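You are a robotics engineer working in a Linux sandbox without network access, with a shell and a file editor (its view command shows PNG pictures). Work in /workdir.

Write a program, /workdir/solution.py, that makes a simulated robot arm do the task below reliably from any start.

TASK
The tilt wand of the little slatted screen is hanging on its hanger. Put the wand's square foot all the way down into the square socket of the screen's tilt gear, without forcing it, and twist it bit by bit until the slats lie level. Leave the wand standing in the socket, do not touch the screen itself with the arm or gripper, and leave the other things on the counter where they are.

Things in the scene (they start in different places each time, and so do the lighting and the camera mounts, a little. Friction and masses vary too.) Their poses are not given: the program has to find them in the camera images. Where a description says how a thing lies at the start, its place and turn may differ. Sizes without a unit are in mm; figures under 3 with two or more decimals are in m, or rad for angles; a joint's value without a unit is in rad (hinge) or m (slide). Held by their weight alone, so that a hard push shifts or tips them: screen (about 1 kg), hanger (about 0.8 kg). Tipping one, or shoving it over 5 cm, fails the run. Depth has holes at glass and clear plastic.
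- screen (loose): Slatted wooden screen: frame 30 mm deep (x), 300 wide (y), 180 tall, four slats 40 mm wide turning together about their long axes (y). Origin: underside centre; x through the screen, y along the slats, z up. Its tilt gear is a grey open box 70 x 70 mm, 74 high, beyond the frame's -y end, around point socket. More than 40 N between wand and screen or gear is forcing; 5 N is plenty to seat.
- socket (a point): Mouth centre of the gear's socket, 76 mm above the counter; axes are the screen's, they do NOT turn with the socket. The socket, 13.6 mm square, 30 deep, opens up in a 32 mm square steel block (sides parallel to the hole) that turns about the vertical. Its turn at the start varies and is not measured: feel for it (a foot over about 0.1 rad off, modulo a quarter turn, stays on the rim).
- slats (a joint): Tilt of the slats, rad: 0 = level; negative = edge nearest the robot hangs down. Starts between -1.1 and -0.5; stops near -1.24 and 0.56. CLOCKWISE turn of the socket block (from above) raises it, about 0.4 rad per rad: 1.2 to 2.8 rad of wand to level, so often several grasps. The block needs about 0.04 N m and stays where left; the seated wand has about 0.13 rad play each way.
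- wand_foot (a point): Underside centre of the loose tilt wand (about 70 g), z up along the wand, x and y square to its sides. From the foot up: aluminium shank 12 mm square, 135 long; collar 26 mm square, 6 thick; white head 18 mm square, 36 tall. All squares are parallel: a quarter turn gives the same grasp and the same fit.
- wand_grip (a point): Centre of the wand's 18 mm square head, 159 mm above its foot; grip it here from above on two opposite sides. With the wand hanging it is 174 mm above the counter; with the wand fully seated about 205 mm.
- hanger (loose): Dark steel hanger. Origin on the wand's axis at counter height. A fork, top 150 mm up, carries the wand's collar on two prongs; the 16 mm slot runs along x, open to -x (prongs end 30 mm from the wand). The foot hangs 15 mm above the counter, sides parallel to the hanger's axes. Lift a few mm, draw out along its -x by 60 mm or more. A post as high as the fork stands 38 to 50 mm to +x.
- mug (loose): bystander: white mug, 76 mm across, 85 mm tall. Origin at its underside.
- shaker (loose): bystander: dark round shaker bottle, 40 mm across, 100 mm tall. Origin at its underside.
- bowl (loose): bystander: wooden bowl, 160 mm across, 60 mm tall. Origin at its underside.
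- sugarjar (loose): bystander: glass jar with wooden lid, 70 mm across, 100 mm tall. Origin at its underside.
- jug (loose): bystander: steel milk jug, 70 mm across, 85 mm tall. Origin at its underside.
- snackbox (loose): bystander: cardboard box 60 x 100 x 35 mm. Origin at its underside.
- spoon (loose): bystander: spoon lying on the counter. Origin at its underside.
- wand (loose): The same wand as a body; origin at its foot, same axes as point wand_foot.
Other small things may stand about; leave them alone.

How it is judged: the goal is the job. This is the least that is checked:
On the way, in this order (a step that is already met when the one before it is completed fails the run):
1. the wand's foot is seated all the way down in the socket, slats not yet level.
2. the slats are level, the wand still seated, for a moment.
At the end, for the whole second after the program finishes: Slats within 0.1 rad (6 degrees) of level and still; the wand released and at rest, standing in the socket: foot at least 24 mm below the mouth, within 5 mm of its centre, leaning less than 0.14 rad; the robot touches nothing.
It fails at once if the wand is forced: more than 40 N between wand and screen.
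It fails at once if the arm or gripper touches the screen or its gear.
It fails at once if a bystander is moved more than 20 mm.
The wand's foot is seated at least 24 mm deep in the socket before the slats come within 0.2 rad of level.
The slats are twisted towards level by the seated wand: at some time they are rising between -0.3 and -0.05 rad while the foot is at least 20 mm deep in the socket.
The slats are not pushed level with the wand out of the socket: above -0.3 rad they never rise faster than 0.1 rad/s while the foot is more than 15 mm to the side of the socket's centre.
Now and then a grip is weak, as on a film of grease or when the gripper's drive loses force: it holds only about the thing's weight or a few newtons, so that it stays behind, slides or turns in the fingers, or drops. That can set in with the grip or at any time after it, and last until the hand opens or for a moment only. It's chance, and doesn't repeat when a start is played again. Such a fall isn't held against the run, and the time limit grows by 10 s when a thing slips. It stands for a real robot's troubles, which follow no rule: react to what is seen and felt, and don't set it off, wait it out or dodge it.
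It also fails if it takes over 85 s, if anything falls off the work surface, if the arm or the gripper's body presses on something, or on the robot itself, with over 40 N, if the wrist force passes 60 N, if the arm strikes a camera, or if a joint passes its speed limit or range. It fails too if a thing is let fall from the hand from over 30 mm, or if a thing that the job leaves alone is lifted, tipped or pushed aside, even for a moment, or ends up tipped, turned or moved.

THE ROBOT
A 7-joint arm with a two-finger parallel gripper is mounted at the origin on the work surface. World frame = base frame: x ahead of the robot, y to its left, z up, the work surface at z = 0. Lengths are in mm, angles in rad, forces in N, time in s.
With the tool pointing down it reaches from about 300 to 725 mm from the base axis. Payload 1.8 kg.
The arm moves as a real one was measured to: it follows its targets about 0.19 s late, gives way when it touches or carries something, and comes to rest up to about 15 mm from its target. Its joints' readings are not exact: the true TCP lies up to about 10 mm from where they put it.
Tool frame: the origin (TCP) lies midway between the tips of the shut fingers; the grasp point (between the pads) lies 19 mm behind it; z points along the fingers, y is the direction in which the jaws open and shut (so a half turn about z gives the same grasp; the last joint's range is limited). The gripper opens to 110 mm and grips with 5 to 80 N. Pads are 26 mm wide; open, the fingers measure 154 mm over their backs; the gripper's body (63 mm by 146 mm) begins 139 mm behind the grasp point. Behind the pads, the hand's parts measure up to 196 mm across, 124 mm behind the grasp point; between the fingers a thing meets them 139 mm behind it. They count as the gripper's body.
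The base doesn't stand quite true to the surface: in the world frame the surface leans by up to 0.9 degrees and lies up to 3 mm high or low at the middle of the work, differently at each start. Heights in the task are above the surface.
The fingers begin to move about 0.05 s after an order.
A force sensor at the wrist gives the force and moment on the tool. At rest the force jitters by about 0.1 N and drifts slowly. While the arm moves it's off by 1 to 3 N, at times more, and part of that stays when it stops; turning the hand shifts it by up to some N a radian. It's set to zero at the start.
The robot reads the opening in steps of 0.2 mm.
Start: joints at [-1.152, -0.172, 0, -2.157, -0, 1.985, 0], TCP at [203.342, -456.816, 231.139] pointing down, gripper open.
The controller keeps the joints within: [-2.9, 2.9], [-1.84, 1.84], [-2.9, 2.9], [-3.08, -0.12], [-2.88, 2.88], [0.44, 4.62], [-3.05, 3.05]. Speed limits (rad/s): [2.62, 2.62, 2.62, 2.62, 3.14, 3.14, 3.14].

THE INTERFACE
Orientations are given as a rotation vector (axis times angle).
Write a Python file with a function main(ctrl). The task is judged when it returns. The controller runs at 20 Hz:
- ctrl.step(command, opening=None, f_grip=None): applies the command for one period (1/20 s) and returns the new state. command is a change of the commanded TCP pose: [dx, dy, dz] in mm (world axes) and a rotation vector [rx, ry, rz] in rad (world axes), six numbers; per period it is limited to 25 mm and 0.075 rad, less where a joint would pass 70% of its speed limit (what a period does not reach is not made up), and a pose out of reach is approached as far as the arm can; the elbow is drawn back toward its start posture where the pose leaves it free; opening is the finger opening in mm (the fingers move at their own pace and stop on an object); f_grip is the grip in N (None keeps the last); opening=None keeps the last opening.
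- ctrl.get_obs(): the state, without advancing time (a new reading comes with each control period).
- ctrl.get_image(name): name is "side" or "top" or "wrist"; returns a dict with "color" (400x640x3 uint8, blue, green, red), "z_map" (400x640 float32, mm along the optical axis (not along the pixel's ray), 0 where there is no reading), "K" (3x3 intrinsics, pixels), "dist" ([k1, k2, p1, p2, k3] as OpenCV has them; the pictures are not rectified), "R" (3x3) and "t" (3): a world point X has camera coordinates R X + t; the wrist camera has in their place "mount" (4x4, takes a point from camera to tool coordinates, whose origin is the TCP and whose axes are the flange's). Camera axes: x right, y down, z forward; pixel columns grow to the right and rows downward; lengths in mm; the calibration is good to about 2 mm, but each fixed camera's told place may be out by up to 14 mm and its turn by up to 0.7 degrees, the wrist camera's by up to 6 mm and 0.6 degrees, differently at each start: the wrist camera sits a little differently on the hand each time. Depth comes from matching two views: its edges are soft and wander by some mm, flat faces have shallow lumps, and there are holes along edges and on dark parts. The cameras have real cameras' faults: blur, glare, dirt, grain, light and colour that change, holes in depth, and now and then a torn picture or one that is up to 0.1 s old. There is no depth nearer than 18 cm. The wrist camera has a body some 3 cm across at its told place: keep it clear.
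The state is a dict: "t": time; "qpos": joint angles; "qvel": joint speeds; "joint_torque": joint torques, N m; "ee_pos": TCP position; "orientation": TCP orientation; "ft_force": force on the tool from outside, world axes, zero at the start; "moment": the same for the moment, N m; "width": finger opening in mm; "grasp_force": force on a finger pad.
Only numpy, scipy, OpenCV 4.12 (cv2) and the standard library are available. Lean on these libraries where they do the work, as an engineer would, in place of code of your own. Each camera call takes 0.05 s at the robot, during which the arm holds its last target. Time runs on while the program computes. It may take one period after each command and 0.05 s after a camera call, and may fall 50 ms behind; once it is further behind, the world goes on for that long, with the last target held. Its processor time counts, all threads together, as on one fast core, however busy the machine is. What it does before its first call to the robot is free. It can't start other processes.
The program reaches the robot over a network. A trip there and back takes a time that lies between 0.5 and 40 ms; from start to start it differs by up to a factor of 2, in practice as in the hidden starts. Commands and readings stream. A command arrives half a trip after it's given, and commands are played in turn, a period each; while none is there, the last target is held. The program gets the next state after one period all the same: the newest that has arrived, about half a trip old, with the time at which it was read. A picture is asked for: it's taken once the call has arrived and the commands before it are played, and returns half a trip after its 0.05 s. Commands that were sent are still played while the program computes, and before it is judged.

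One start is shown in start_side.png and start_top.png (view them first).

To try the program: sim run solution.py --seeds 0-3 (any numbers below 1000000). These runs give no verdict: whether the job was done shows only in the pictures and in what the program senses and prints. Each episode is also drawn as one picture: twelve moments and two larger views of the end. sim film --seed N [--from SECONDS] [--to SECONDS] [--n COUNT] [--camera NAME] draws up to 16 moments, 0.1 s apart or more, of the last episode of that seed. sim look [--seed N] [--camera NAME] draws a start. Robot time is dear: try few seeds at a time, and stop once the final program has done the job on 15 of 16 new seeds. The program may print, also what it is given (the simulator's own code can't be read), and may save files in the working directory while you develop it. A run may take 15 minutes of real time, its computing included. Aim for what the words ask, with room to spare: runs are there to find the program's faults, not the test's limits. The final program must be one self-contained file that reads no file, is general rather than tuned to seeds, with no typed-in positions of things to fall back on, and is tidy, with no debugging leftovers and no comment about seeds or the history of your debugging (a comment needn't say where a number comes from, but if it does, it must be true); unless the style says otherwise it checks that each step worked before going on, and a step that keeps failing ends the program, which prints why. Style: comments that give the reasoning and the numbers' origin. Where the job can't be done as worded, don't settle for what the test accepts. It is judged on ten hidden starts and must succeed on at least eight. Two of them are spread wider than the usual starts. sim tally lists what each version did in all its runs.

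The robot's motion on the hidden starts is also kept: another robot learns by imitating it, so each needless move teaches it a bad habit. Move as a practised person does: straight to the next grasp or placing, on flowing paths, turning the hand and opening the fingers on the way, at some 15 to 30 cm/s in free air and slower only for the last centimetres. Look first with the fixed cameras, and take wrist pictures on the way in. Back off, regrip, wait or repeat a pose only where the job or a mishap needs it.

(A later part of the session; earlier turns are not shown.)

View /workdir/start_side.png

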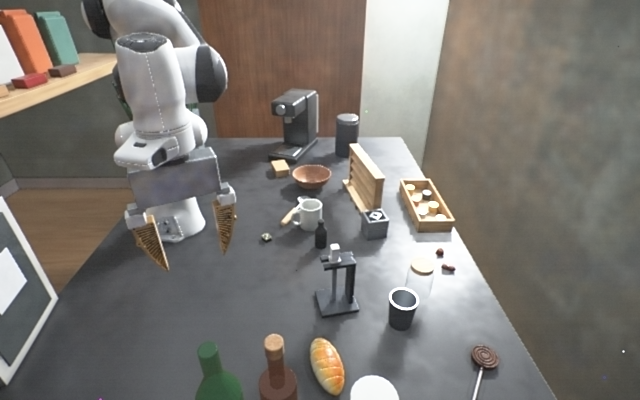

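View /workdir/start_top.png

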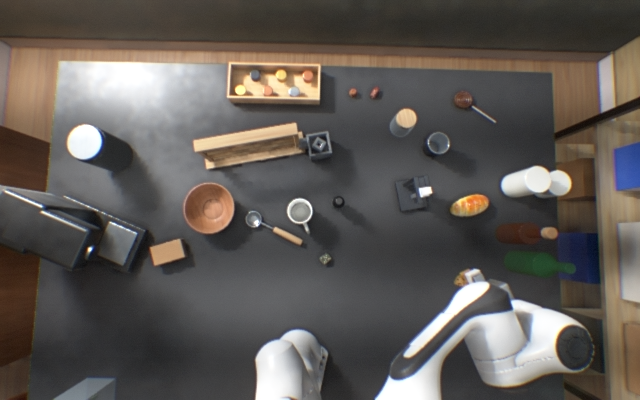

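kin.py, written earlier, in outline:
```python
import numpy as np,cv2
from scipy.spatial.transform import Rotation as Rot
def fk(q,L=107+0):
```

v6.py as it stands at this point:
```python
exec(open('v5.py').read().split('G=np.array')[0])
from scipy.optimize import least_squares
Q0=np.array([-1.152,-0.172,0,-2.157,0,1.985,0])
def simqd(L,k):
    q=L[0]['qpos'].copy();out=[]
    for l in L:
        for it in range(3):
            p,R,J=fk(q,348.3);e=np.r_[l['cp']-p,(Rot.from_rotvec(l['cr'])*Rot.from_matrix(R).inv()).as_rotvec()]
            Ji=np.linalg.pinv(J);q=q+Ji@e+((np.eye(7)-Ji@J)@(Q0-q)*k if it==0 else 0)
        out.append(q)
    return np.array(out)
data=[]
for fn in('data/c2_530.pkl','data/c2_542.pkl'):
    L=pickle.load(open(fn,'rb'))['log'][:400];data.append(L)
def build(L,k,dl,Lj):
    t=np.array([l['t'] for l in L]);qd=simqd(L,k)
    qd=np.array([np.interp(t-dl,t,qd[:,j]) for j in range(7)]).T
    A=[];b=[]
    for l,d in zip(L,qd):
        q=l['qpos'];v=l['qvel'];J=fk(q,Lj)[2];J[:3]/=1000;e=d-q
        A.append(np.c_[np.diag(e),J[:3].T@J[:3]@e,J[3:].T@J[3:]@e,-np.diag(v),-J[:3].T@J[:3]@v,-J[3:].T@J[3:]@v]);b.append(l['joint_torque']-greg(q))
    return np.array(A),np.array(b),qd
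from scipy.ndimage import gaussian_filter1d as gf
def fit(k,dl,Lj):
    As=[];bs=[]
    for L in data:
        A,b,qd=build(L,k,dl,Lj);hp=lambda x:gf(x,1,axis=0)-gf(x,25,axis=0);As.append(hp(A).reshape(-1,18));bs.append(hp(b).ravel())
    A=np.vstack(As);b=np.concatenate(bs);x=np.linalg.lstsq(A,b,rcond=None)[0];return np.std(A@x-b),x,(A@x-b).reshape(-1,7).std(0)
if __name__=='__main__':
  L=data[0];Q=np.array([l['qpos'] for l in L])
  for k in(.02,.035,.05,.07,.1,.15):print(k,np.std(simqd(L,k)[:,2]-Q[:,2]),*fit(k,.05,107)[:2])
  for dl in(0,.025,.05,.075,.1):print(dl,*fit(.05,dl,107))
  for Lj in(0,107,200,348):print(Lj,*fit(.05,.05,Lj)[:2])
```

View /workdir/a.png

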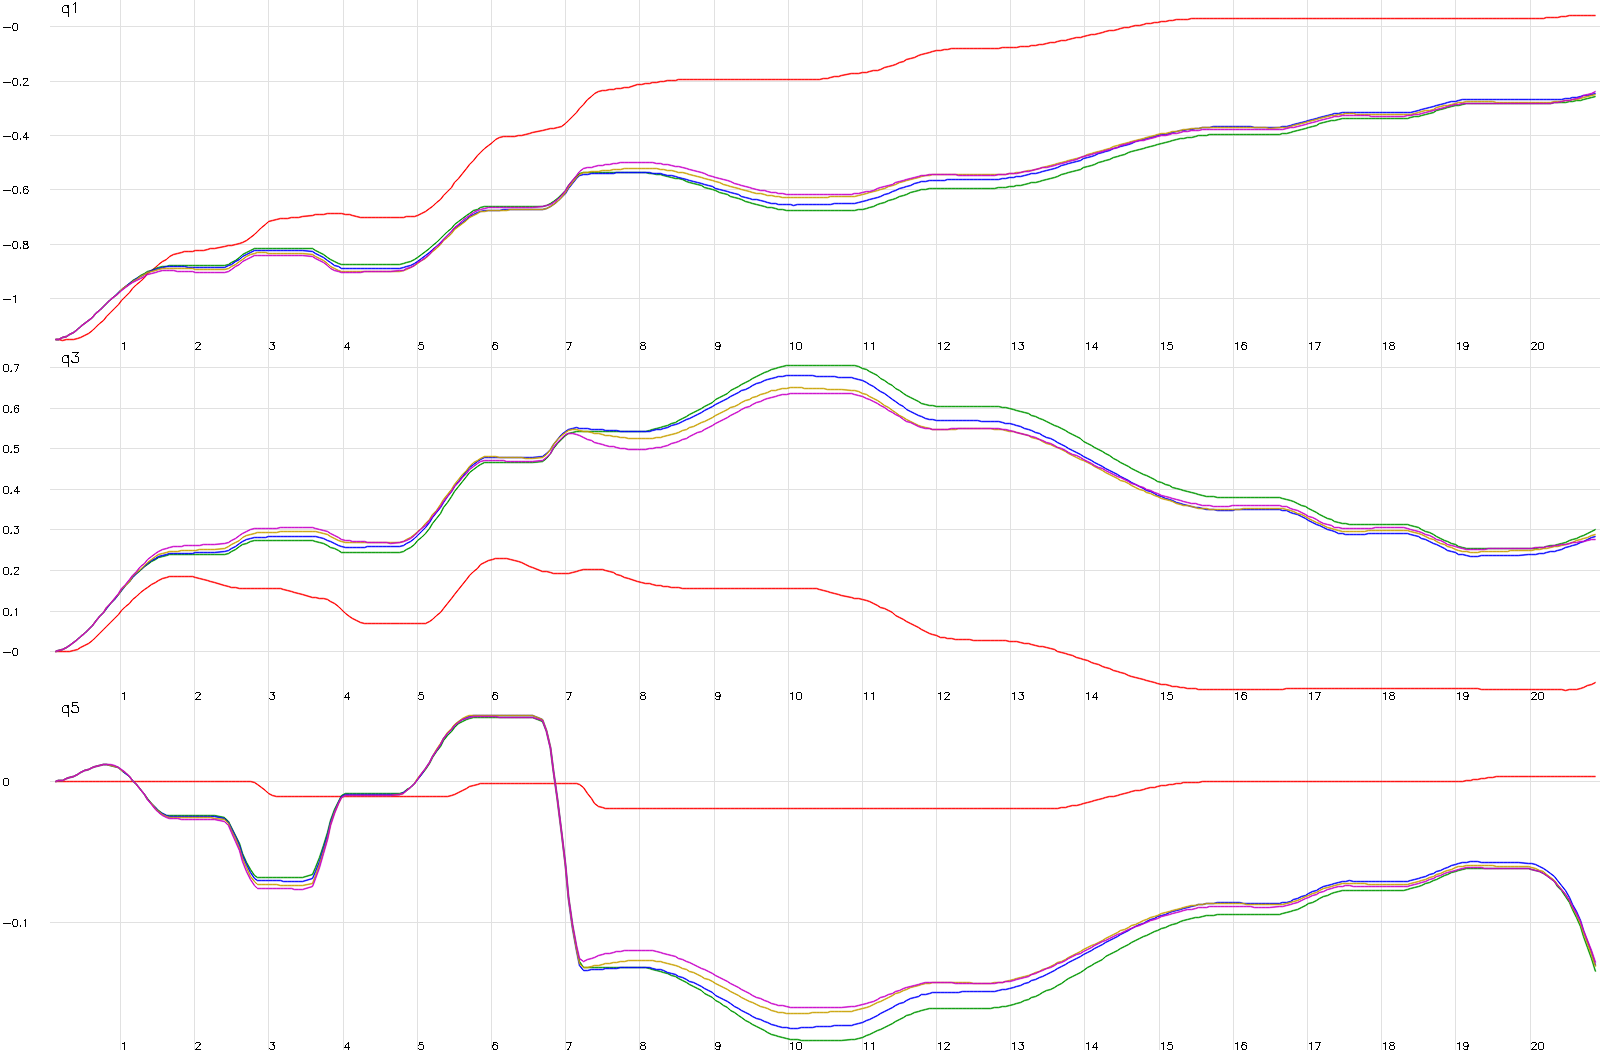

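```bash
cd /workdir; sed -i 's/@(Q0-q)\*k/@((Q0-q)*[0,0,1,0,0,0,0])*k/; s/(.02,.035,.05,.07,.1,.15)/(.025,.035,.05,.06,.07,.1,.15)/' v6.py; python3 v6.py
```

```text
0.025 0.028080417768244954 0.1700599333113786 [ 18.848   19.1982  32.836   20.0969  29.7107  20.6972   6.0312 280.209    7.9127   3.498    4.107    3.5439   4.9616   3.3022   1.4304   0.7532
  36.4061   1.5498]
0.035 0.019537331993927154 0.16631095256533207 [ 23.2887  20.7498  35.5336  19.7965  34.8377  20.9037   6.0223 273.4611   7.7175   4.2691   4.4461   5.4247   4.9614   4.1986   1.4848   0.7347
  34.2582   1.5269]
0.05 0.03646187570579164 0.17720159021941886 [ 25.1203  21.6395  30.6951  19.6783  38.9267  21.0119   5.6503 271.4596   7.8614   4.7641   4.728    6.3393   5.006    3.967    1.5444   0.681
  32.4681   1.5348]
0.06 0.04712743457331059 0.18870826543648853 [ 23.658   21.5496  25.1166  19.6525  39.6873  21.0606   5.3145 274.2117   8.1145   4.6509   4.7489   5.9      5.0493   3.1702   1.5937   0.6286
  32.2806   1.5704]
0.07 0.055622788248434474 0.19964038500673156 [ 21.4345  21.2558  19.9051  19.6303  39.442   21.0892   4.9874 277.9654   8.3979   4.3778   4.7008   5.1244   5.0904   2.1473   1.6405   0.5712
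  32.5223   1.6188]
0.1 0.07233837358481032 0.22290810782919432 [ 15.45    20.365    9.7919  19.5681  36.1764  21.0629   4.2343 287.4912   9.1331   3.4924   4.4804   2.8191   5.1758  -1.0043   1.7294   0.4187
  33.8317   1.7669]
0.15 0.08623985933594652 0.24162446641230484 [ 10.1236  19.6522   3.4211  19.4888  30.3271  20.9137   3.6383 294.9712   9.7983   2.55     4.2355   0.5871   5.2327  -4.664    1.7671   0.2734
  35.4723   1.9251]
0 0.2520444496989195 [ 21.5487  18.7822  26.576   12.8293  36.9613  16.4854   2.2779 173.9545   3.6322   5.0906   3.3789   6.4444   3.0582   3.044    0.3692   0.0772
  25.1101   1.    ] [0.2871 0.3029 0.3391 0.2951 0.162  0.1156 0.1699]
0.025 0.21998196195231365 [ 23.2962  20.2942  28.6718  15.9488  38.5318  18.6723   3.4851 214.6972   5.1266   4.9632   3.9884   6.4745   3.9673   3.6834   0.9115   0.3099
  28.3823   1.1939] [0.2543 0.2493 0.3149 0.2455 0.1386 0.0965 0.1546]
0.05 0.17720159021941886 [ 25.1203  21.6395  30.6951  19.6783  38.9267  21.0119   5.6503 271.4596   7.8614   4.7641   4.728    6.3393   5.006    3.967    1.5444   0.681
  32.4681   1.5348] [0.2118 0.1771 0.2818 0.1765 0.1122 0.0697 0.1247]
0.075 0.13687411071740663 [ 27.3143  24.5016  31.7722  23.1161  38.5879  23.296    8.5574 336.3483  11.0172   4.4273   5.8215   5.8131   5.725    3.7508   2.0193   1.0721
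  34.8881   1.7927] [0.1749 0.1123 0.25   0.0966 0.0901 0.0416 0.0791]
0.1 0.10661270926148134 [ 29.4354  29.0274  31.9152  24.9919  37.5448  26.0333  10.8769 422.7388  14.5022   3.8615   7.4642   4.7782   5.9627   3.114    2.5354   1.2633
  37.3364   1.9255] [0.1541 0.0482 0.2135 0.0287 0.0772 0.0274 0.0195]
0 0.1930135645682172 [ 25.5034  13.4175  30.4047  27.1844  38.656   14.7104   6.0788 266.8099   7.2774   4.1223   3.6993   5.4206   5.9758   2.5295  -1.2551   0.739
  32.3861   1.4478]
107 0.17720159021941886 [ 25.1203  21.6395  30.6951  19.6783  38.9267  21.0119   5.6503 271.4596   7.8614   4.7641   4.728    6.3393   5.006    3.967    1.5444   0.681
  32.4681   1.5348]
200 0.20227998366057118 [ 27.1263  31.6863  33.5479  14.3402  36.2996  23.3449   5.7998 240.8713   7.623    5.3336   6.1108   7.2521   4.1599   4.6264   3.3474   0.7259
  28.3471   1.4734]
348 0.2629284822899995 [ 31.986   44.9838  39.5778  10.806   30.4882  21.5576   6.5696 166.8086   6.5003   5.7856   8.0481   8.1437   3.3407   4.5399   4.2095   0.8827
  19.1721   1.251 ]
```

```bash
cd /workdir; cat > v8.py <<'E'
exec(open('v6.py').read().split("if __name__")[0])
for dl in(.09,.1,.11):print(dl,*fit(.033,dl,107))
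for k in(.025,.028,.03,.035,.04):print(k,*fit(k,.1,107))
X=np.array([40,30,50,25,35,25,10,400,15,4,6,5,5,3,2,1,37,2.])
L=data[0];t=[l['t'] for l in L];R=[]
for k in(.025,.03,.035):
    A,b,qd=build(L,k,.1,107);R.append(A@X)
plot([('q%d'%(j+1),t,np.c_[(b[:,j],)+tuple(r[:,j] for r in R)]) for j in range(7)],'a.png',H=240)
E
python3 v8.py
```

View /workdir/a.png

```text
0.09 0.1033826270138629 [ 28.1257  25.5243  34.8823  24.5955  31.7998  24.3928   9.7406 387.9336  13.5887   3.8086   6.3801   3.5223   5.8202   3.1739   2.2133   1.1826
  38.5066   1.9563] [0.1537 0.0675 0.2035 0.0371 0.0441 0.0284 0.0333]
0.1 0.0978684810614174 [ 30.0745  27.5997  33.8721  24.981   31.0218  25.4001   9.8043 424.2533  15.2152   3.6777   7.1357   2.9102   5.7961   2.7879   2.4024   1.1439
  39.3103   2.002 ] [0.1477 0.0467 0.197  0.0377 0.0417 0.0271 0.0185]
0.11 0.10305213920085449 [ 31.4219  30.8518  33.0496  24.7388  30.8512  26.419    9.4164 455.0854  16.0174   3.4159   7.9785   2.3047   5.5457   2.4431   2.4638   1.0274
  38.7681   1.9171] [0.1519 0.0557 0.1981 0.0667 0.0436 0.0334 0.0382]
0.025 0.1128281641910575 [ 26.7208  26.0217  29.9887  25.2551  26.1323  24.7669   8.7892 428.5381  15.9852   3.2641   6.879    1.2568   5.7255   1.903    2.2856   1.0292
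  40.7567   2.0855] [0.1711 0.0632 0.2211 0.0492 0.0565 0.0294 0.0224]
0.028 0.10567945134301489 [ 28.2541  26.7009  31.8226  25.1086  28.0712  25.0429   9.2045 426.7044  15.674    3.4387   6.9816   1.9044   5.7492   2.288    2.3374   1.0754
  40.1975   2.0527] [0.1601 0.0548 0.2097 0.0443 0.0485 0.0282 0.0206]
0.03 0.10192677866526671 [ 29.0982  27.0927  32.7973  25.043   29.2989  25.1995   9.4596 425.6224  15.4788   3.5431   7.0457   2.3216   5.7671   2.5103   2.3661   1.1043
  39.8332   2.0314] [0.1543 0.0508 0.2037 0.0414 0.0446 0.0277 0.0196]
0.035 0.0962334945062253 [ 30.525   27.8883  34.3261  24.9582  32.082   25.5142  10.0072 423.5262  15.0622   3.7508   7.1912   3.2694   5.8162   2.9346   2.4232   1.1673
  38.9834   1.9847] [0.1447 0.0451 0.1944 0.0356 0.0419 0.0269 0.018 ]
0.04 0.09578711692349486 [ 30.9604  28.4529  34.5651  24.9434  34.3955  25.7446  10.4194 422.3896  14.7642   3.8707   7.3116   4.0173   5.8672   3.1677   2.467    1.2147
  38.2661   1.9511] [0.1423 0.0439 0.1939 0.0317 0.0493 0.0267 0.0176]
```

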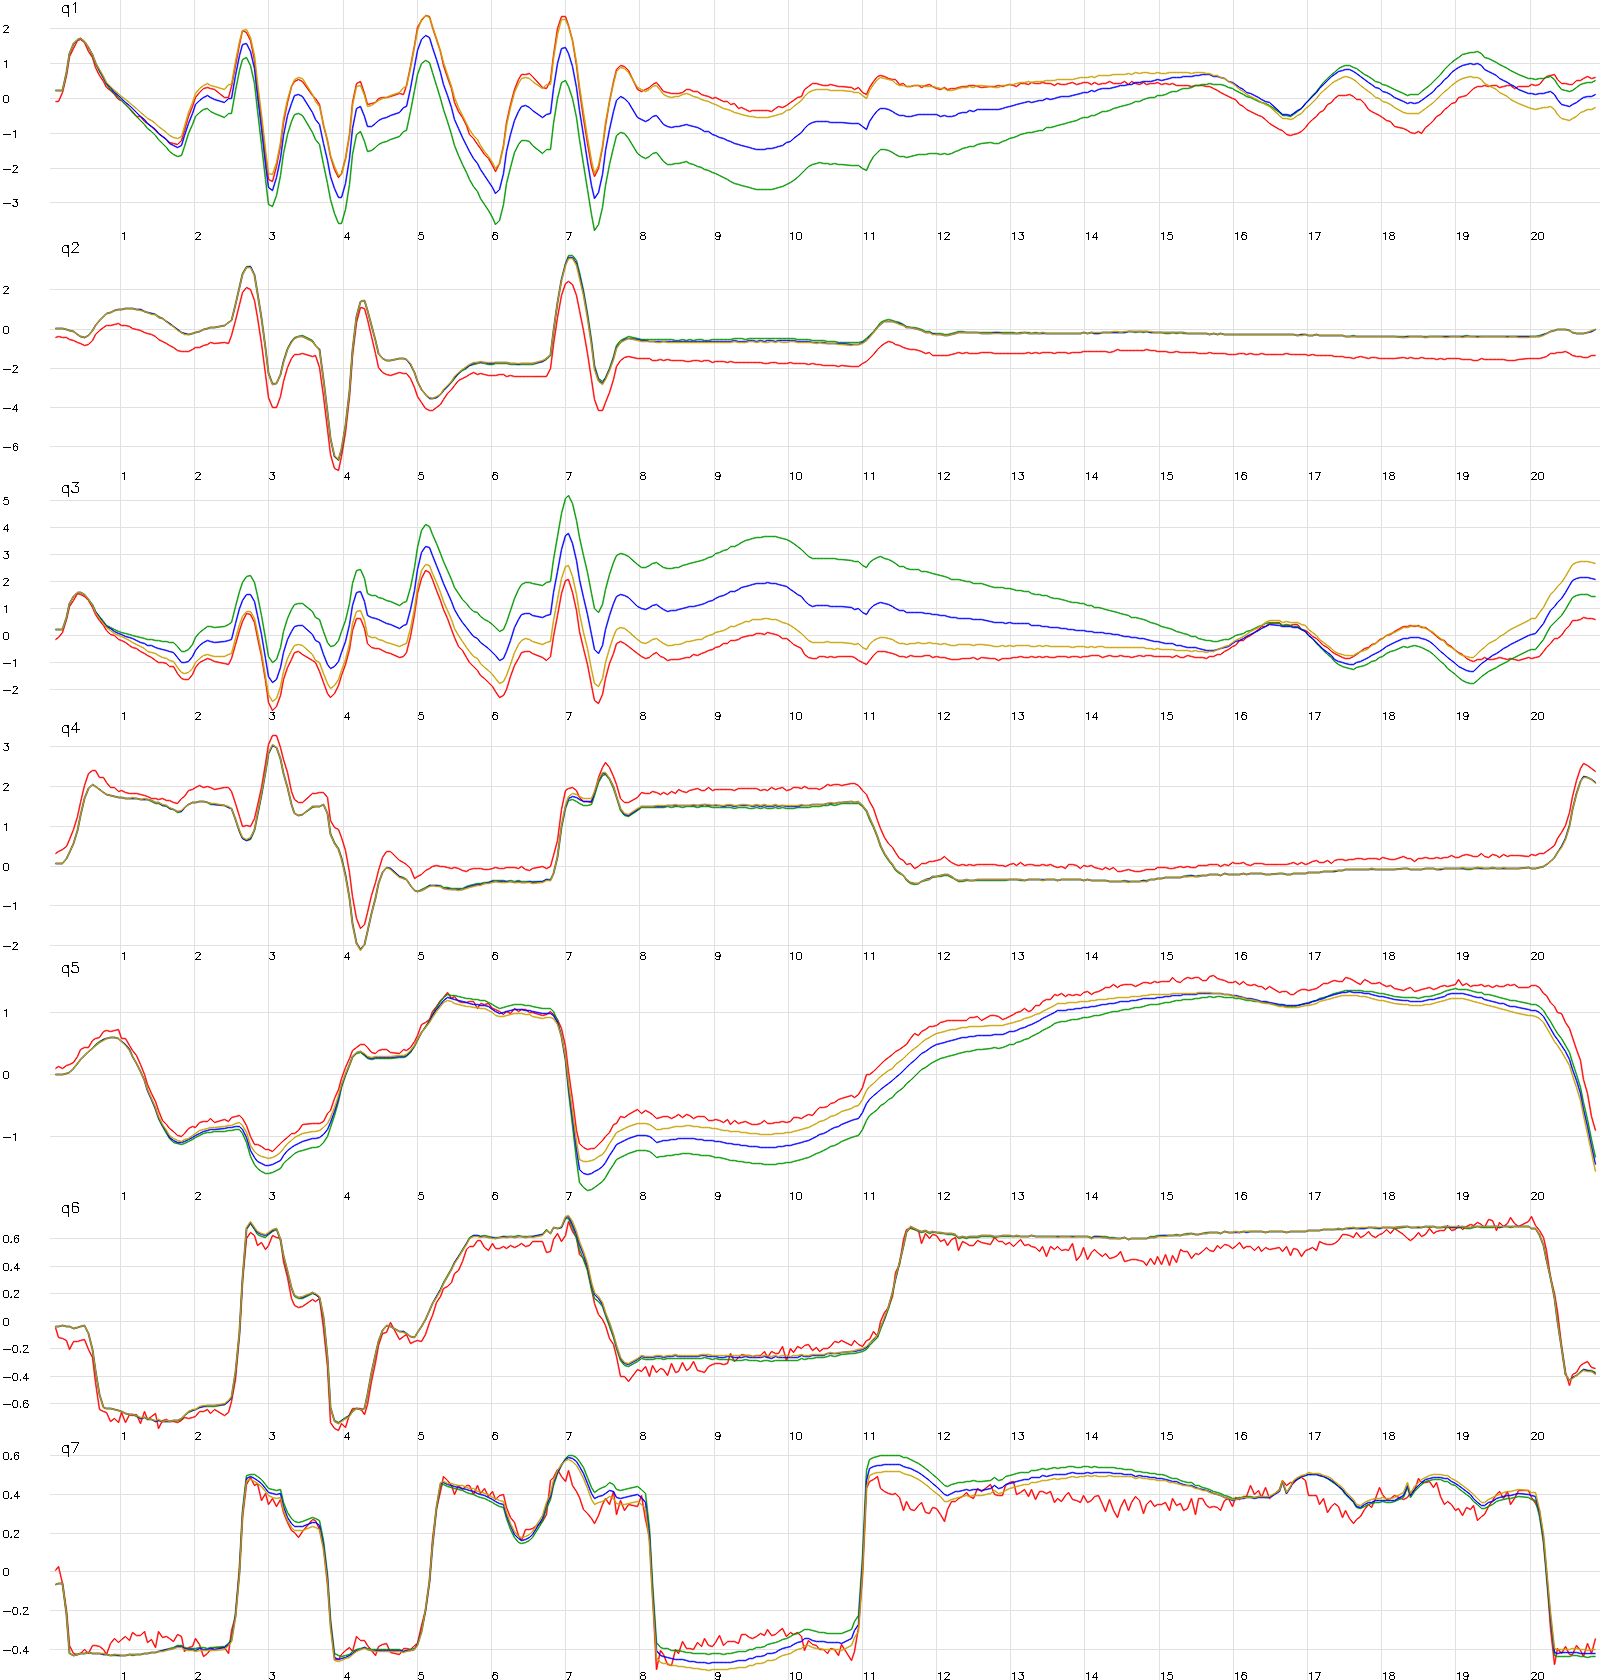

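```bash
cd /workdir; cat > v9.py <<'E'
exec(open('v6.py').read().split("if __name__")[0])
X=np.array([40,30,50,25,35,25,10,400,15,4,6,5,5,3,2,1,37,2.])
for L in data:
    A,b,qd=build(L,.037,.1,107);T=A@X;V=np.array([l['qvel'] for l in L]);acc=np.abs(np.gradient(V,axis=0)/.05).max(1)
    for j in range(7):
        p=(V[:,j]>.004)&(acc<.3);n=(V[:,j]<-.004)&(acc<.3)
        print(j+1,p.sum(),np.percentile(T[p,j],[20,50,80]) if p.any() else '',n.sum(),np.percentile(T[n,j],[20,50,80]) if n.any() else '')
E
python3 v9.py
cat > fake.py <<'E'
"""offline stand-in for the arm, from the fitted model"""
import numpy as np
from kin import *
ms=[4.97,0.647,3.229,3.588,1.226,1.667,0.736]
cs=[(3.9,2.1,-47.6),(-3.1,-28.7,3.5),(27.5,39.3,-66.5),(-53.2,104.4,27.5),(-12,41.1,-38.4),(60.1,-14.1,-10.5),(10.5,-4.3,61.6)]
def mass(q):
    T=np.eye(4);Ts=[]
    for (a,d,al),t in zip(DH,q):
        ca,sa,c,s=np.cos(al),np.sin(al),np.cos(t),np.sin(t)
        T=T@np.array([[c,-s,0,a],[s*ca,c*ca,-sa,-sa*d],[s*sa,c*sa,ca,ca*d],[0,0,0,1]]);Ts.append(T)
    Z=np.array([t[:3,2] for t in Ts]);O=np.array([t[:3,3] for t in Ts]);M=np.eye(7)*.1
    for i,m,c in list(zip(range(7),ms,cs))+[(6,1.2,(0,0,190))]:
        p=(Ts[i]@np.r_[c,1])[:3];J=np.cross(Z,p-O).T/1000;J[:,i+1:]=0;W=Z.T.copy();W[:,i+1:]=0
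        M+=m*J.T@J+.012*W.T@W
    return M
class Fake:
    def __init__(s,fs=1.,q=None,bias=1.,delay=.085):
        s.q=np.array([-1.152,-0.172,0,-2.157,0,1.985,0]) if q is None else q.copy();s.qd=s.q.copy();s.v=np.zeros(7);s.t=0
        s.f=np.array([.55,1.05,.7,.97,1.2,.62,.38])*fs;s.b=np.array([0,.65,0,-.57,0,0,0])*bias;s.H=[(0,s.q.copy())];s.delay=delay;s.lam=np.zeros(7)
    def get_obs(s):
        q=s.q+np.random.randn(7)*2e-5;p,R,J=fk(q,348.3)
        return dict(t=s.t,qpos=q,qvel=s.v+np.random.randn(7)*4e-4,ee_pos=p,orientation=Rot.from_matrix(R).as_rotvec(),ft_force=np.zeros(3),moment=np.zeros(3),width=50,grasp_force=0)
    def run(s,T):
        M=mass(s.q);Mi=np.linalg.inv(M);J=fk(s.q,107)[2];J[:3]/=1000
        K=np.diag([40,30,50,25,35,25,10.])+J.T@np.diag([400]*3+[15]*3)@J;D=np.diag([4,6,5,5,3,2,1.])+J.T@np.diag([37]*3+[2]*3)@J
        ts=[h[0] for h in s.H[-12:]];qs=np.array([h[1] for h in s.H[-12:]]);dt=.005
        for i in range(round(T/dt)):
            s.t+=dt;qd=np.array([np.interp(s.t-s.delay,ts,qs[:,j]) for j in range(7)])
            v=s.v+dt*Mi@(K@(qd-s.q)-D@s.v+s.b+s.lam)
            for it in range(6):
                for j in range(7):
                    l=np.clip(s.lam[j]-v[j]/(dt*Mi[j,j]),-s.f[j],s.f[j]);v+=dt*Mi[:,j]*(l-s.lam[j]);s.lam[j]=l
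            s.v=v;s.q=s.q+dt*v
    def get_image(s,n): s.run(.075)
    def step(s,c,opening=None,f_grip=None):
        c=np.array(c);p0,R0,_=fk(s.qd,348.3);pt=p0+c[:3];Rt=Rot.from_rotvec(c[3:])*Rot.from_matrix(R0);q=s.qd.copy()
        for it in range(3):
            p,R,J=fk(q,348.3);e=np.r_[pt-p,(Rt*Rot.from_matrix(R).inv()).as_rotvec()];Ji=np.linalg.pinv(J)
            q=q+Ji@e+((np.eye(7)-Ji@J)[:,2]*-q[2]*.037 if it==0 else 0)
        s.H+=[(s.t+1e-6,s.qd.copy()),(s.t+.05,q)];s.qd=q;s.run(.05);return s.get_obs()
if __name__=='__main__':
    import pickle
    L=pickle.load(open('data/c2_530.pkl','rb'))['log'][:400]
    F=Fake();p=F.get_obs()['ee_pos'];R=Rot.from_rotvec(F.get_obs()['orientation']);O=[];tp=L[0]['t']-.05
    for l in L:
        if l['t']-tp>.07:F.run(l['t']-tp-.05)
        tp=l['t'];r=Rot.from_rotvec(l['cr']);O.append(F.step(np.r_[l['cp']-p,(r*R.inv()).as_rotvec()]));p=l['cp'];R=r
    t=[l['t'] for l in L]
    plot([('xyz'[j],t,np.clip([[l['ee_pos'][j]-l['cp'][j],o['ee_pos'][j]-l['cp'][j]] for l,o in zip(L,O)],-15,15)) for j in range(3)],'a.png',H=300)
E
python3 fake.py
```

View /workdir/a.png

```text
1 64 [0.4784 0.5671 0.7734] 0 
2 4 [-0.0799  0.0249  0.4466] 0 
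3 3 [-0.0241  0.6528  0.6679] 59 [-0.8644 -0.6335 -0.536 ]
4 11 [1.3331 1.5634 1.6203] 3 [-0.3309 -0.161  -0.0923]
5 14 [1.2454 1.2678 1.2815] 0 
6 0  6 [-0.6216 -0.6141 -0.613 ]
7 41 [0.3873 0.4257 0.4878] 20 [-0.511  -0.415  -0.4095]
1 61 [0.4869 0.6518 0.8006] 2 [-0.9446 -0.9229 -0.9012]
2 6 [-0.2115 -0.1004  0.0142] 2 [-2.4728 -2.2965 -2.1202]
3 7 [0.444  0.6549 0.7059] 59 [-0.7788 -0.595  -0.517 ]
4 11 [1.3392 1.546  1.5843] 5 [-0.4497 -0.431  -0.16  ]
5 15 [1.2543 1.2782 1.2908] 0 
6 0  5 [-0.6244 -0.6189 -0.6188]
7 46 [0.3861 0.4426 0.4879] 26 [-0.504  -0.4127 -0.4071]
```

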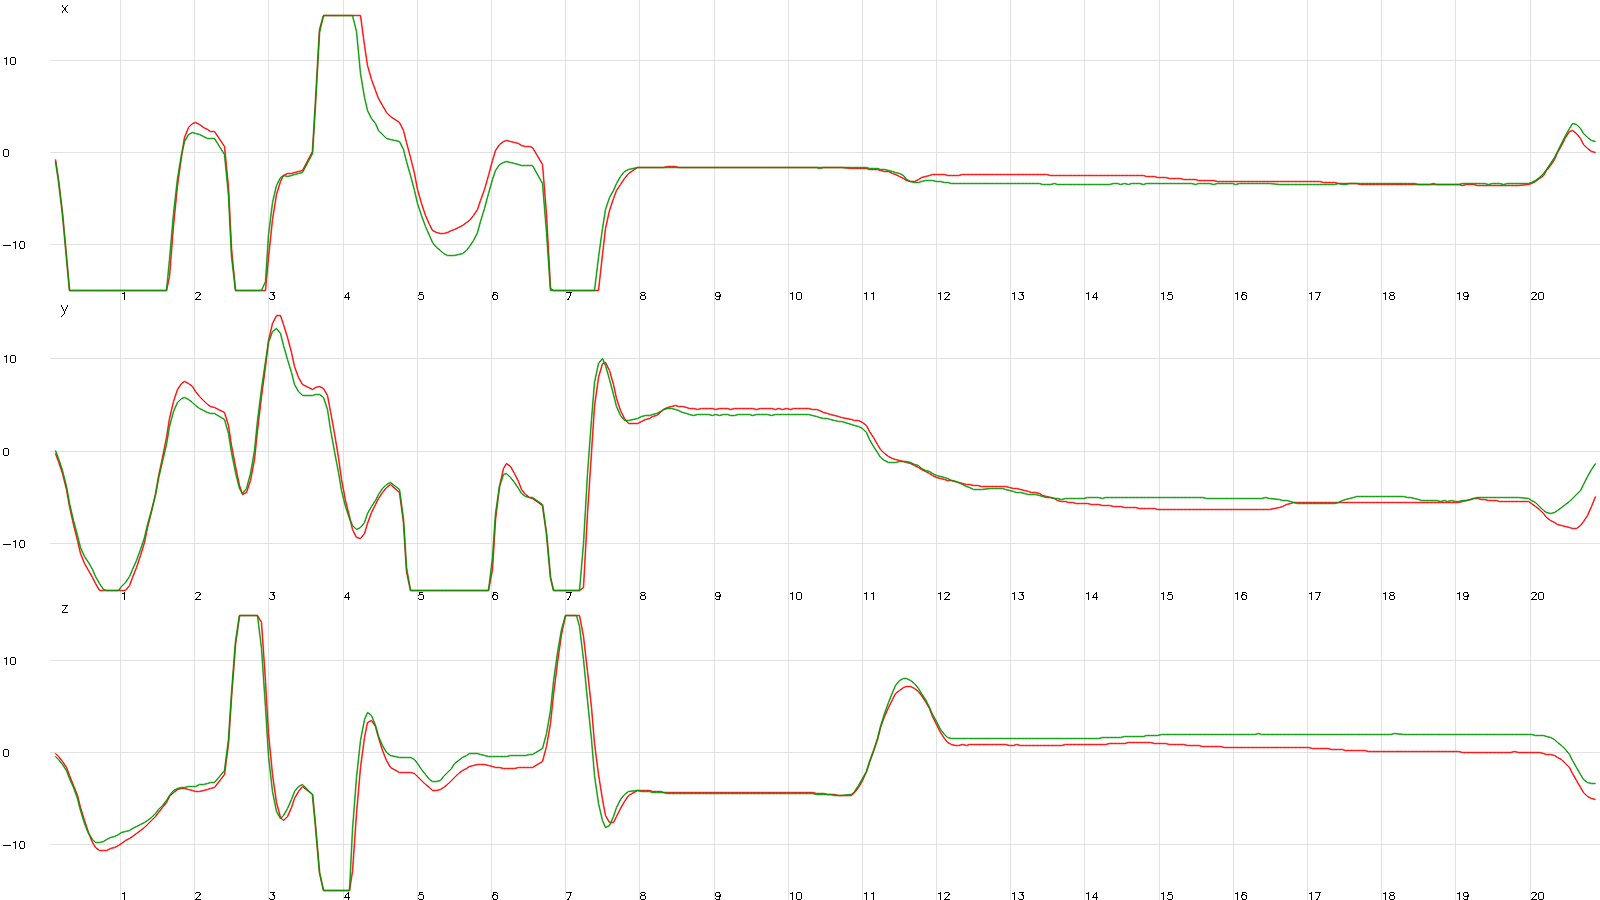

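```bash
cd /workdir; cat > t1.py <<'E'
from fake import *
import sys
np.set_printoptions(suppress=True,precision=2,linewidth=150)
def down(yaw): return Rot.from_euler('xz',[np.pi,yaw])
KQ=np.diag([40,30,50,25,35,25,10.]);KX=np.diag([400]*3+[15]*3);DQ=np.diag([4,6,5,5,3,2,1.]);DX=np.diag([37]*3+[2]*3)
FR=np.array([.55,1.05,.65,.97,1.25,.62,.4]);BI=np.array([0,-.8,0,.57,0,0,0])
class Arm:
    def __init__(s,c,P):
        s.c=c;s.P=P;s.o=c.get_obs();s.p=s.o['ee_pos'].copy();s.R=Rot.from_rotvec(s.o['orientation']);s.cp=s.p.copy();s.cR=s.R
        s.h=[(s.p,s.R)]*3;s.s=np.zeros(7);s.I=np.zeros(7);s.log=[];s.v=np.zeros(7)
    def tick(s,p,R):
        P=s.P;o=s.o;J=fk(o['qpos'],348.3)[2];Jf=fk(o['qpos'],107)[2];Jf[:3]/=1000
        K=KQ+Jf.T@KX@Jf;D=DQ+Jf.T@DX@Jf;Ji=np.linalg.pinv(J)
        v=Ji@np.r_[p-s.p,(R*s.R.inv()).as_rotvec()]/.05
        pd,Rd=s.h[-3];ex=np.r_[pd-o['ee_pos'],(Rd*Rot.from_rotvec(o['orientation']).inv()).as_rotvec()];e=Ji@ex
        s.s=np.clip(s.s+(v*P['T']+e)/P['eps'],-1,1)
        ec=e*min(1,P['ec']/max(np.abs(e).max(),1e-9))
        s.I+=P['ki']*.05*K@ec
        tau=D@v+P['m']*mass(o['qpos'])@(v-s.v)/.05+FR*P['c']*s.s+BI+s.I+P['kp']*K@e;s.v=v
        d=J@np.linalg.solve(K,tau);cp=p+d[:3];cR=Rot.from_rotvec(d[3:])*R
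        u=np.r_[cp-s.cp,(cR*s.cR.inv()).as_rotvec()]
        s.o=s.c.step(u);s.cp=cp;s.cR=cR;s.p=p;s.R=R;s.h.append((p,R))
        foot=ex[:3]+np.cross(ex[3:],[0,0,-140]);s.log.append(np.r_[s.o['t'],foot,ex[3:]*1000,d[:3],s.s])
    def move(s,p,yaw,y0,T,hold):
        p0=s.p.copy();n=int(T*20)
        for i in range(1,n+1):
            a=i/n;a=a**3*(10-15*a+6*a*a);s.tick(p0+(np.array(p)-p0)*a,down(y0+(yaw-y0)*a))
        r=[]
        for i in range(hold): s.tick(s.p,s.R);r.append(np.r_[np.hypot(*s.log[-1][1:3]),s.log[-1][3],np.hypot(*s.log[-1][4:6])])
        return np.abs(r)
def trial(P,fs,seed,pl=False):
    rg=np.random.default_rng(seed);a=Arm(Fake(fs,bias=rg.uniform(.7,1.5)),P);r=[]
    h=np.array([rg.uniform(420,590),rg.uniform(-400,-250),165]);y=rg.uniform(-1,0)
    a.move(h+[-20,0,60],y,-1.152,2,1);r.append(a.move(h,y,y,1,20))
    g=np.array([rg.uniform(500,640),rg.uniform(-190,50),225]);y2=rg.uniform(-1,1)
    a.move(g+[-150,-40,40],-.4,y,1.8,1);a.move(g+[-5,3,15],y2,-.4,1.6,1);r.append(a.move(g,y2,y2,.6,20))
    for i in range(2): r.append(a.move(a.p+np.r_[rg.normal(size=2),0],y2,y2,.1,20))
    if pl:
        L=np.array(a.log);plot([('foot',L[:,0],np.clip(L[:,1:4],-4,4)),('rot',L[:,0],np.clip(L[:,4:7],-20,20)),('d',L[:,0],L[:,7:10]),('s',L[:,0],L[:,10:])],'a.png',H=280)
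    return np.array(r)
def ev(P):
    r=np.array([trial(P,fs,i) for i,fs in enumerate([1,1,.9,1.1,1,1])])
    return ' '.join('%s'%np.sqrt((r[:,k][:,:,[4,9,19],0]**2).mean((0,1))) for k in([0,1],[2,3]))+' tilt %.1f'%r[:,:2,9,2].max()
B=dict(T=.2,eps=.001,ec=.003,ki=2,m=0,c=np.array([.5,.85,.5,.85,.9,.85,.9]),kp=0)
if __name__=='__main__':
    from multiprocessing import Pool
    Vs=[{},dict(m=1),dict(eps=.0003),dict(eps=.003),dict(ki=1),dict(ki=3.5),dict(kp=.5),dict(kp=.5,ki=4),dict(c=np.array([0,.85,0,.85,.9,.85,.9])),dict(c=.85),dict(c=.7),dict(ec=.001),dict(ec=.001,m=1,kp=.5,ki=3),dict(c=0,ki=4,kp=1,ec=.01)]
    for v,r in zip(Vs,Pool(4).map(ev,[{**B,**v} for v in Vs])):print(r,v)
    trial(B,1,0,True)
E
OMP_NUM_THREADS=1 python3 t1.py
```

View /workdir/a.png

```text
[1.16 1.45 1.31] [1.15 1.47 0.92] tilt 4.1 {}
[1.18 1.31 1.31] [1.36 1.09 1.38] tilt 4.6 {'m': 1}
[1.34 1.57 1.56] [1.32 1.15 1.15] tilt 5.4 {'eps': 0.0003}
[1.18 1.87 0.93] [1.36 1.32 1.53] tilt 6.3 {'eps': 0.003}
[1.2  1.69 1.33] [1.17 1.27 0.94] tilt 5.0 {'ki': 1}
[1.49 1.67 1.71] [1.4  1.64 1.28] tilt 7.6 {'ki': 3.5}
[1.53 1.52 1.92] [2.26 2.01 1.8 ] tilt 5.4 {'kp': 0.5}
[1.88 1.5  2.44] [3.06 2.29 2.47] tilt 5.4 {'kp': 0.5, 'ki': 4}
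[0.7  1.34 0.76] [0.62 0.58 0.53] tilt 3.8 {'c': array([0.  , 0.85, 0.  , 0.85, 0.9 , 0.85, 0.9 ])}
[1.57 1.53 2.33] [2.13 1.52 2.08] tilt 3.7 {'c': 0.85}
[1.86 2.15 2.18] [1.56 1.41 1.68] tilt 7.9 {'c': 0.7}
[1.26 1.78 1.46] [1.15 1.22 0.99] tilt 6.4 {'ec': 0.001}
[1.55 1.24 1.45] [1.87 1.66 1.69] tilt 2.5 {'ec': 0.001, 'm': 1, 'kp': 0.5, 'ki': 3}
[6.71 6.27 4.64] [4.4  3.61 3.17] tilt 13.8 {'c': 0, 'ki': 4, 'kp': 1, 'ec': 0.01}
```

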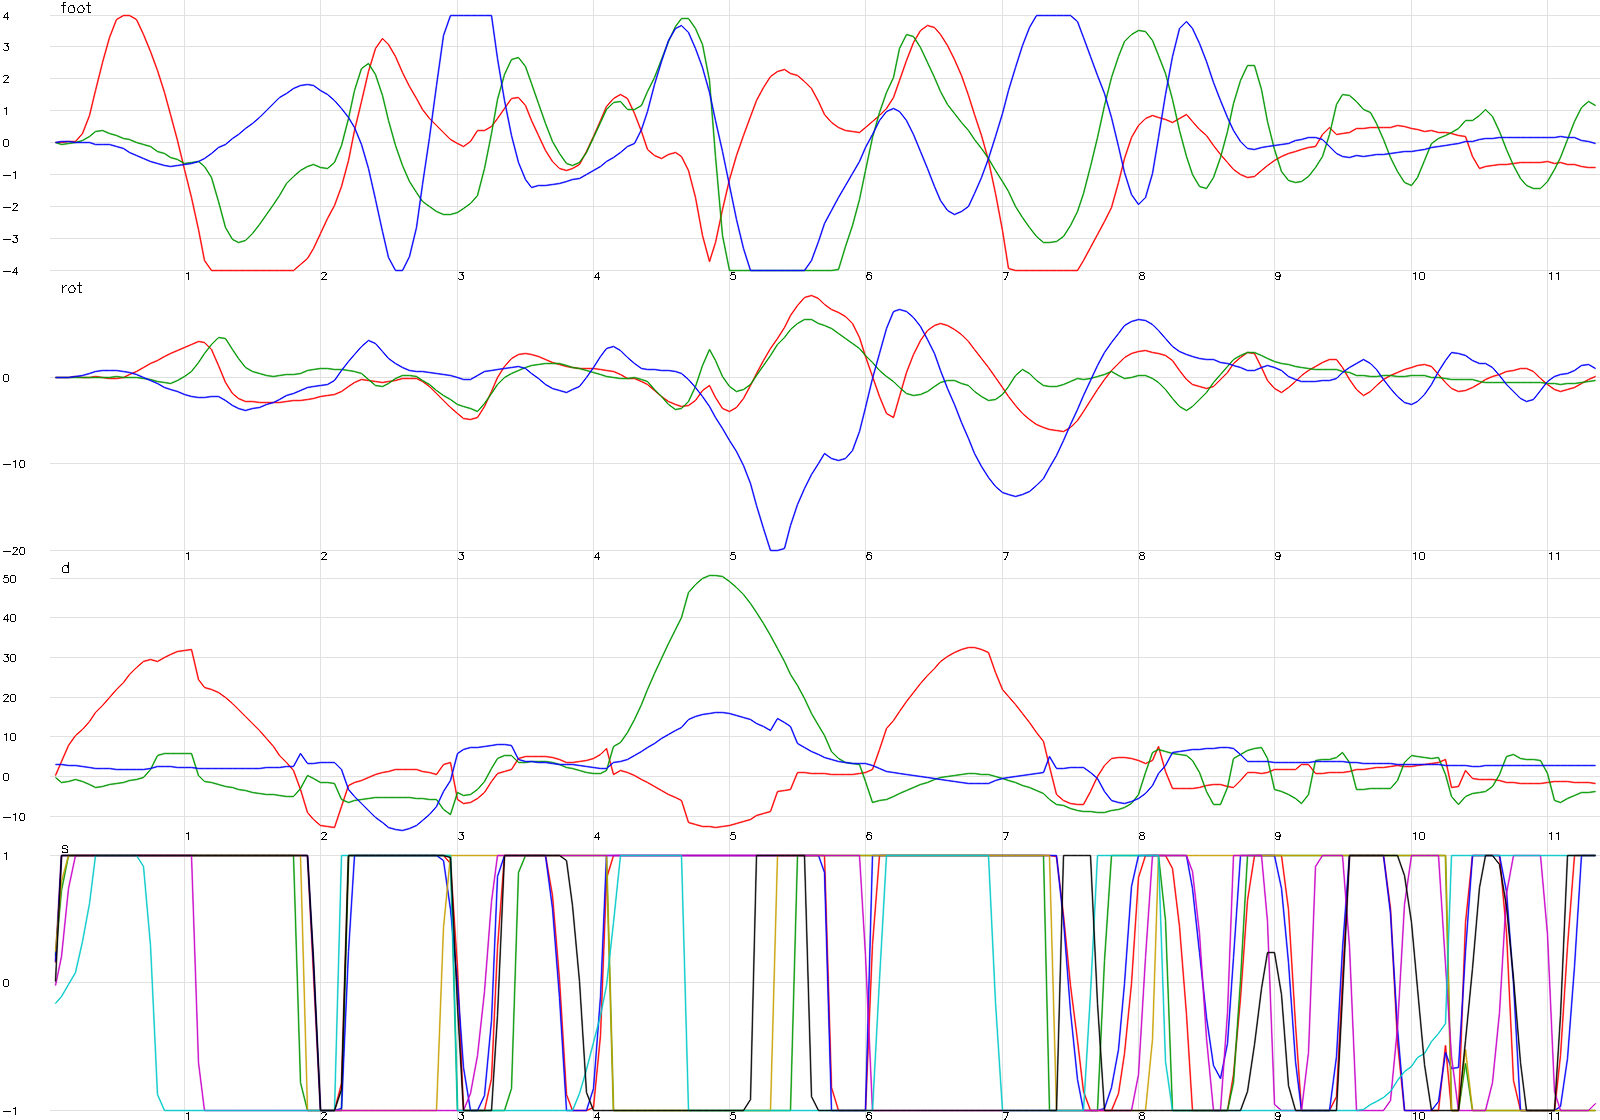

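```bash
cd /workdir; cat > t2.py <<'E'
from t1 import *
import t1
def C(a,b=None,d=None): return np.array([0,a,0,a,b or a,d or a,.9])
B=dict(T=.2,eps=.001,ec=.002,ki=2,m=1,c=C(.85),kp=0)
if __name__=='__main__':
    from multiprocessing import Pool
    Vs=[{},dict(m=0),dict(m=.6),dict(eps=.0004),dict(eps=.003),dict(ki=1),dict(ki=3),dict(kp=.3),dict(kp=.3,ki=3),dict(c=C(.7)),dict(c=C(.7,.9,.9)),dict(c=C(.95)),dict(c=C(.85,.7)),dict(ec=.001),dict(ec=.005),dict(T=.05),dict(T=.5),dict(c=C(.5,.85,.85),ki=3),dict(c=C(.85,.95),ki=1.5),dict(c=C(.75),ki=3,eps=.0005)]
    for v,r in zip(Vs,Pool(4).map(ev,[{**B,**v} for v in Vs])):print(r,v)
    trial(B,1,0,True)
E
OMP_NUM_THREADS=1 python3 t2.py
```

View /workdir/a.png

```text
[0.91 1.1  0.96] [0.62 0.53 0.43] tilt 6.1 {}
[1.04 1.7  0.97] [0.64 0.57 0.52] tilt 6.8 {'m': 0}
[0.84 1.09 0.8 ] [0.65 0.51 0.51] tilt 3.6 {'m': 0.6}
[0.86 0.84 0.68] [0.64 0.56 0.51] tilt 3.2 {'eps': 0.0004}
[0.93 1.11 0.57] [0.62 0.55 0.46] tilt 5.1 {'eps': 0.003}
[0.94 1.11 1.04] [0.51 0.45 0.36] tilt 5.9 {'ki': 1}
[0.95 1.14 0.83] [0.64 0.54 0.43] tilt 6.2 {'ki': 3}
[0.76 0.94 0.77] [0.61 0.49 0.43] tilt 5.1 {'kp': 0.3}
[0.79 1.   0.79] [0.65 0.53 0.3 ] tilt 5.4 {'kp': 0.3, 'ki': 3}
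[1.79 1.5  1.31] [1.15 1.04 0.76] tilt 7.7 {'c': array([0. , 0.7, 0. , 0.7, 0.7, 0.7, 0.9])}
[0.92 0.68 0.66] [0.78 0.74 0.65] tilt 2.8 {'c': array([0. , 0.7, 0. , 0.7, 0.9, 0.9, 0.9])}
[0.66 0.61 0.49] [0.44 0.48 0.44] tilt 2.1 {'c': array([0.  , 0.95, 0.  , 0.95, 0.95, 0.95, 0.9 ])}
[1.71 1.49 1.4 ] [1.07 0.94 0.63] tilt 7.8 {'c': array([0.  , 0.85, 0.  , 0.85, 0.7 , 0.85, 0.9 ])}
[0.93 1.08 1.06] [0.52 0.46 0.37] tilt 6.0 {'ec': 0.001}
[0.9  1.09 0.85] [0.63 0.41 0.43] tilt 5.1 {'ec': 0.005}
[1.24 1.39 0.8 ] [0.56 0.56 0.48] tilt 5.1 {'T': 0.05}
[0.91 0.89 0.62] [0.61 0.43 0.46] tilt 3.3 {'T': 0.5}
[1.42 1.56 1.25] [1.02 0.94 0.7 ] tilt 6.4 {'c': array([0.  , 0.5 , 0.  , 0.5 , 0.85, 0.85, 0.9 ]), 'ki': 3}
[0.84 0.93 0.81] [0.57 0.51 0.44] tilt 5.3 {'c': array([0.  , 0.85, 0.  , 0.85, 0.95, 0.85, 0.9 ]), 'ki': 1.5}
[1.19 0.9  1.16] [0.83 0.74 0.7 ] tilt 4.7 {'c': array([0.  , 0.75, 0.  , 0.75, 0.75, 0.75, 0.9 ]), 'ki': 3, 'eps': 0.0005}
```

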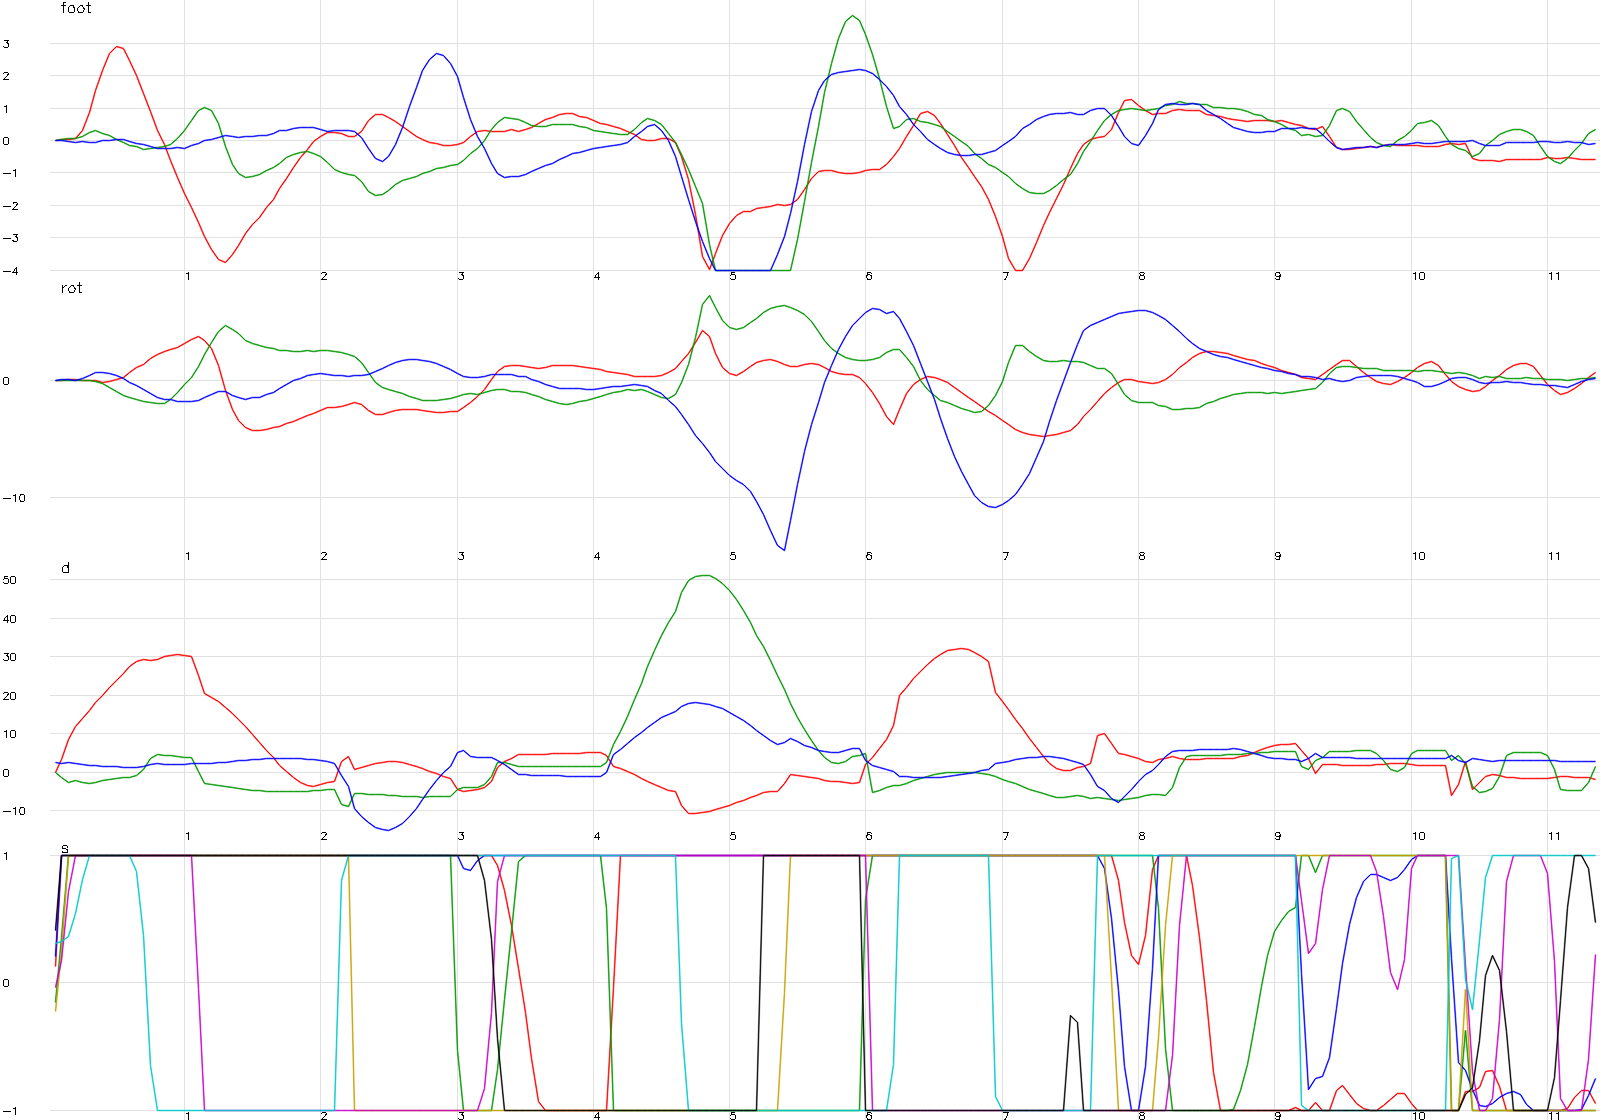

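```bash
cd /workdir; python3 - <<'E'
s=open('t1.py').read()
s=s.replace(";e=Ji@ex\n",""";e=Ji@ex
        e[4:]-=np.clip(e[4:],-P['dz'],P['dz']);Jt=fk(o['qpos'],488)[2][:3]
        e[:4]=np.linalg.pinv(Jt[:,:4])@(ex[:3]+np.cross(ex[3:],[0,0,-140])-Jt[:,4:]@e[4:]*P['w'])
""").replace("s.I+=P['ki']*.05*K@ec","s.I+=P['ki']*.05*(K@ec if P['full'] else np.r_[K[:4,:4]@ec[:4],np.diag(K)[4:]*ec[4:]])")
open('t1.py','w').write(s)
E
cat > t2.py <<'E'
from t1 import *
def C(a,b=None,d=None): return np.array([0,a,0,a,b or a,d or a,.9])
B=dict(T=.4,eps=.0006,ec=.003,ki=2,m=.8,c=C(.92),kp=0.3,dz=.002,w=1,full=0)
if __name__=='__main__':
    from multiprocessing import Pool
    Vs=[{},dict(full=1),dict(w=0),dict(w=0,dz=.004),dict(w=0,full=1),dict(dz=.004),dict(dz=.001),dict(m=0),dict(eps=.0002),dict(eps=.002),dict(ki=1),dict(ki=3),dict(kp=0),dict(kp=.6),dict(c=C(.8)),dict(c=C(.8,.92,.92)),dict(c=C(1)),dict(ec=.001),dict(T=.15),dict(T=1)]
    for v,r in zip(Vs,Pool(4).map(ev,[{**B,**v} for v in Vs])):print(r,v)
    trial(B,1,0,True)
E
OMP_NUM_THREADS=1 python3 t2.py
```

```text
[1.08 1.06 0.91] [0.72 0.48 0.36] tilt 4.5 {}
[1.1  1.04 0.76] [0.67 0.48 0.32] tilt 5.3 {'full': 1}
[1.39 1.22 0.94] [0.51 0.55 0.41] tilt 4.7 {'w': 0}
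[1.17 1.18 1.06] [0.76 0.77 0.43] tilt 6.9 {'w': 0, 'dz': 0.004}
[1.38 1.2  0.92] [0.53 0.65 0.47] tilt 5.1 {'w': 0, 'full': 1}
[1.11 0.96 0.99] [0.68 0.44 0.51] tilt 7.0 {'dz': 0.004}
[0.98 0.89 0.81] [0.49 0.61 0.25] tilt 4.0 {'dz': 0.001}
[1.07 1.53 0.92] [0.7  0.52 0.38] tilt 5.3 {'m': 0}
[1.06 1.04 0.75] [0.68 0.49 0.26] tilt 3.8 {'eps': 0.0002}
[1.19 1.   1.28] [0.49 0.41 0.4 ] tilt 4.7 {'eps': 0.002}
[1.04 1.11 0.55] [0.67 0.56 0.38] tilt 4.9 {'ki': 1}
[1.17 1.07 1.15] [0.55 0.63 0.48] tilt 3.9 {'ki': 3}
[0.98 1.06 0.9 ] [0.6  0.57 0.38] tilt 4.9 {'kp': 0}
[1.31 0.96 1.41] [0.63 0.4  0.28] tilt 4.0 {'kp': 0.6}
[0.84 0.93 0.71] [0.75 0.6  0.59] tilt 4.4 {'c': array([0. , 0.8, 0. , 0.8, 0.8, 0.8, 0.9])}
[1.07 1.06 0.81] [0.74 0.8  0.59] tilt 4.1 {'c': array([0.  , 0.8 , 0.  , 0.8 , 0.92, 0.92, 0.9 ])}
[1.3  1.26 1.3 ] [0.74 0.78 0.92] tilt 4.4 {'c': array([0. , 1. , 0. , 1. , 1. , 1. , 0.9])}
[0.99 1.01 0.52] [0.64 0.52 0.35] tilt 4.8 {'ec': 0.001}
[1.1  1.23 0.71] [0.57 0.58 0.37] tilt 6.2 {'T': 0.15}
[1.   0.93 1.21] [0.68 0.49 0.35] tilt 4.3 {'T': 1}
```

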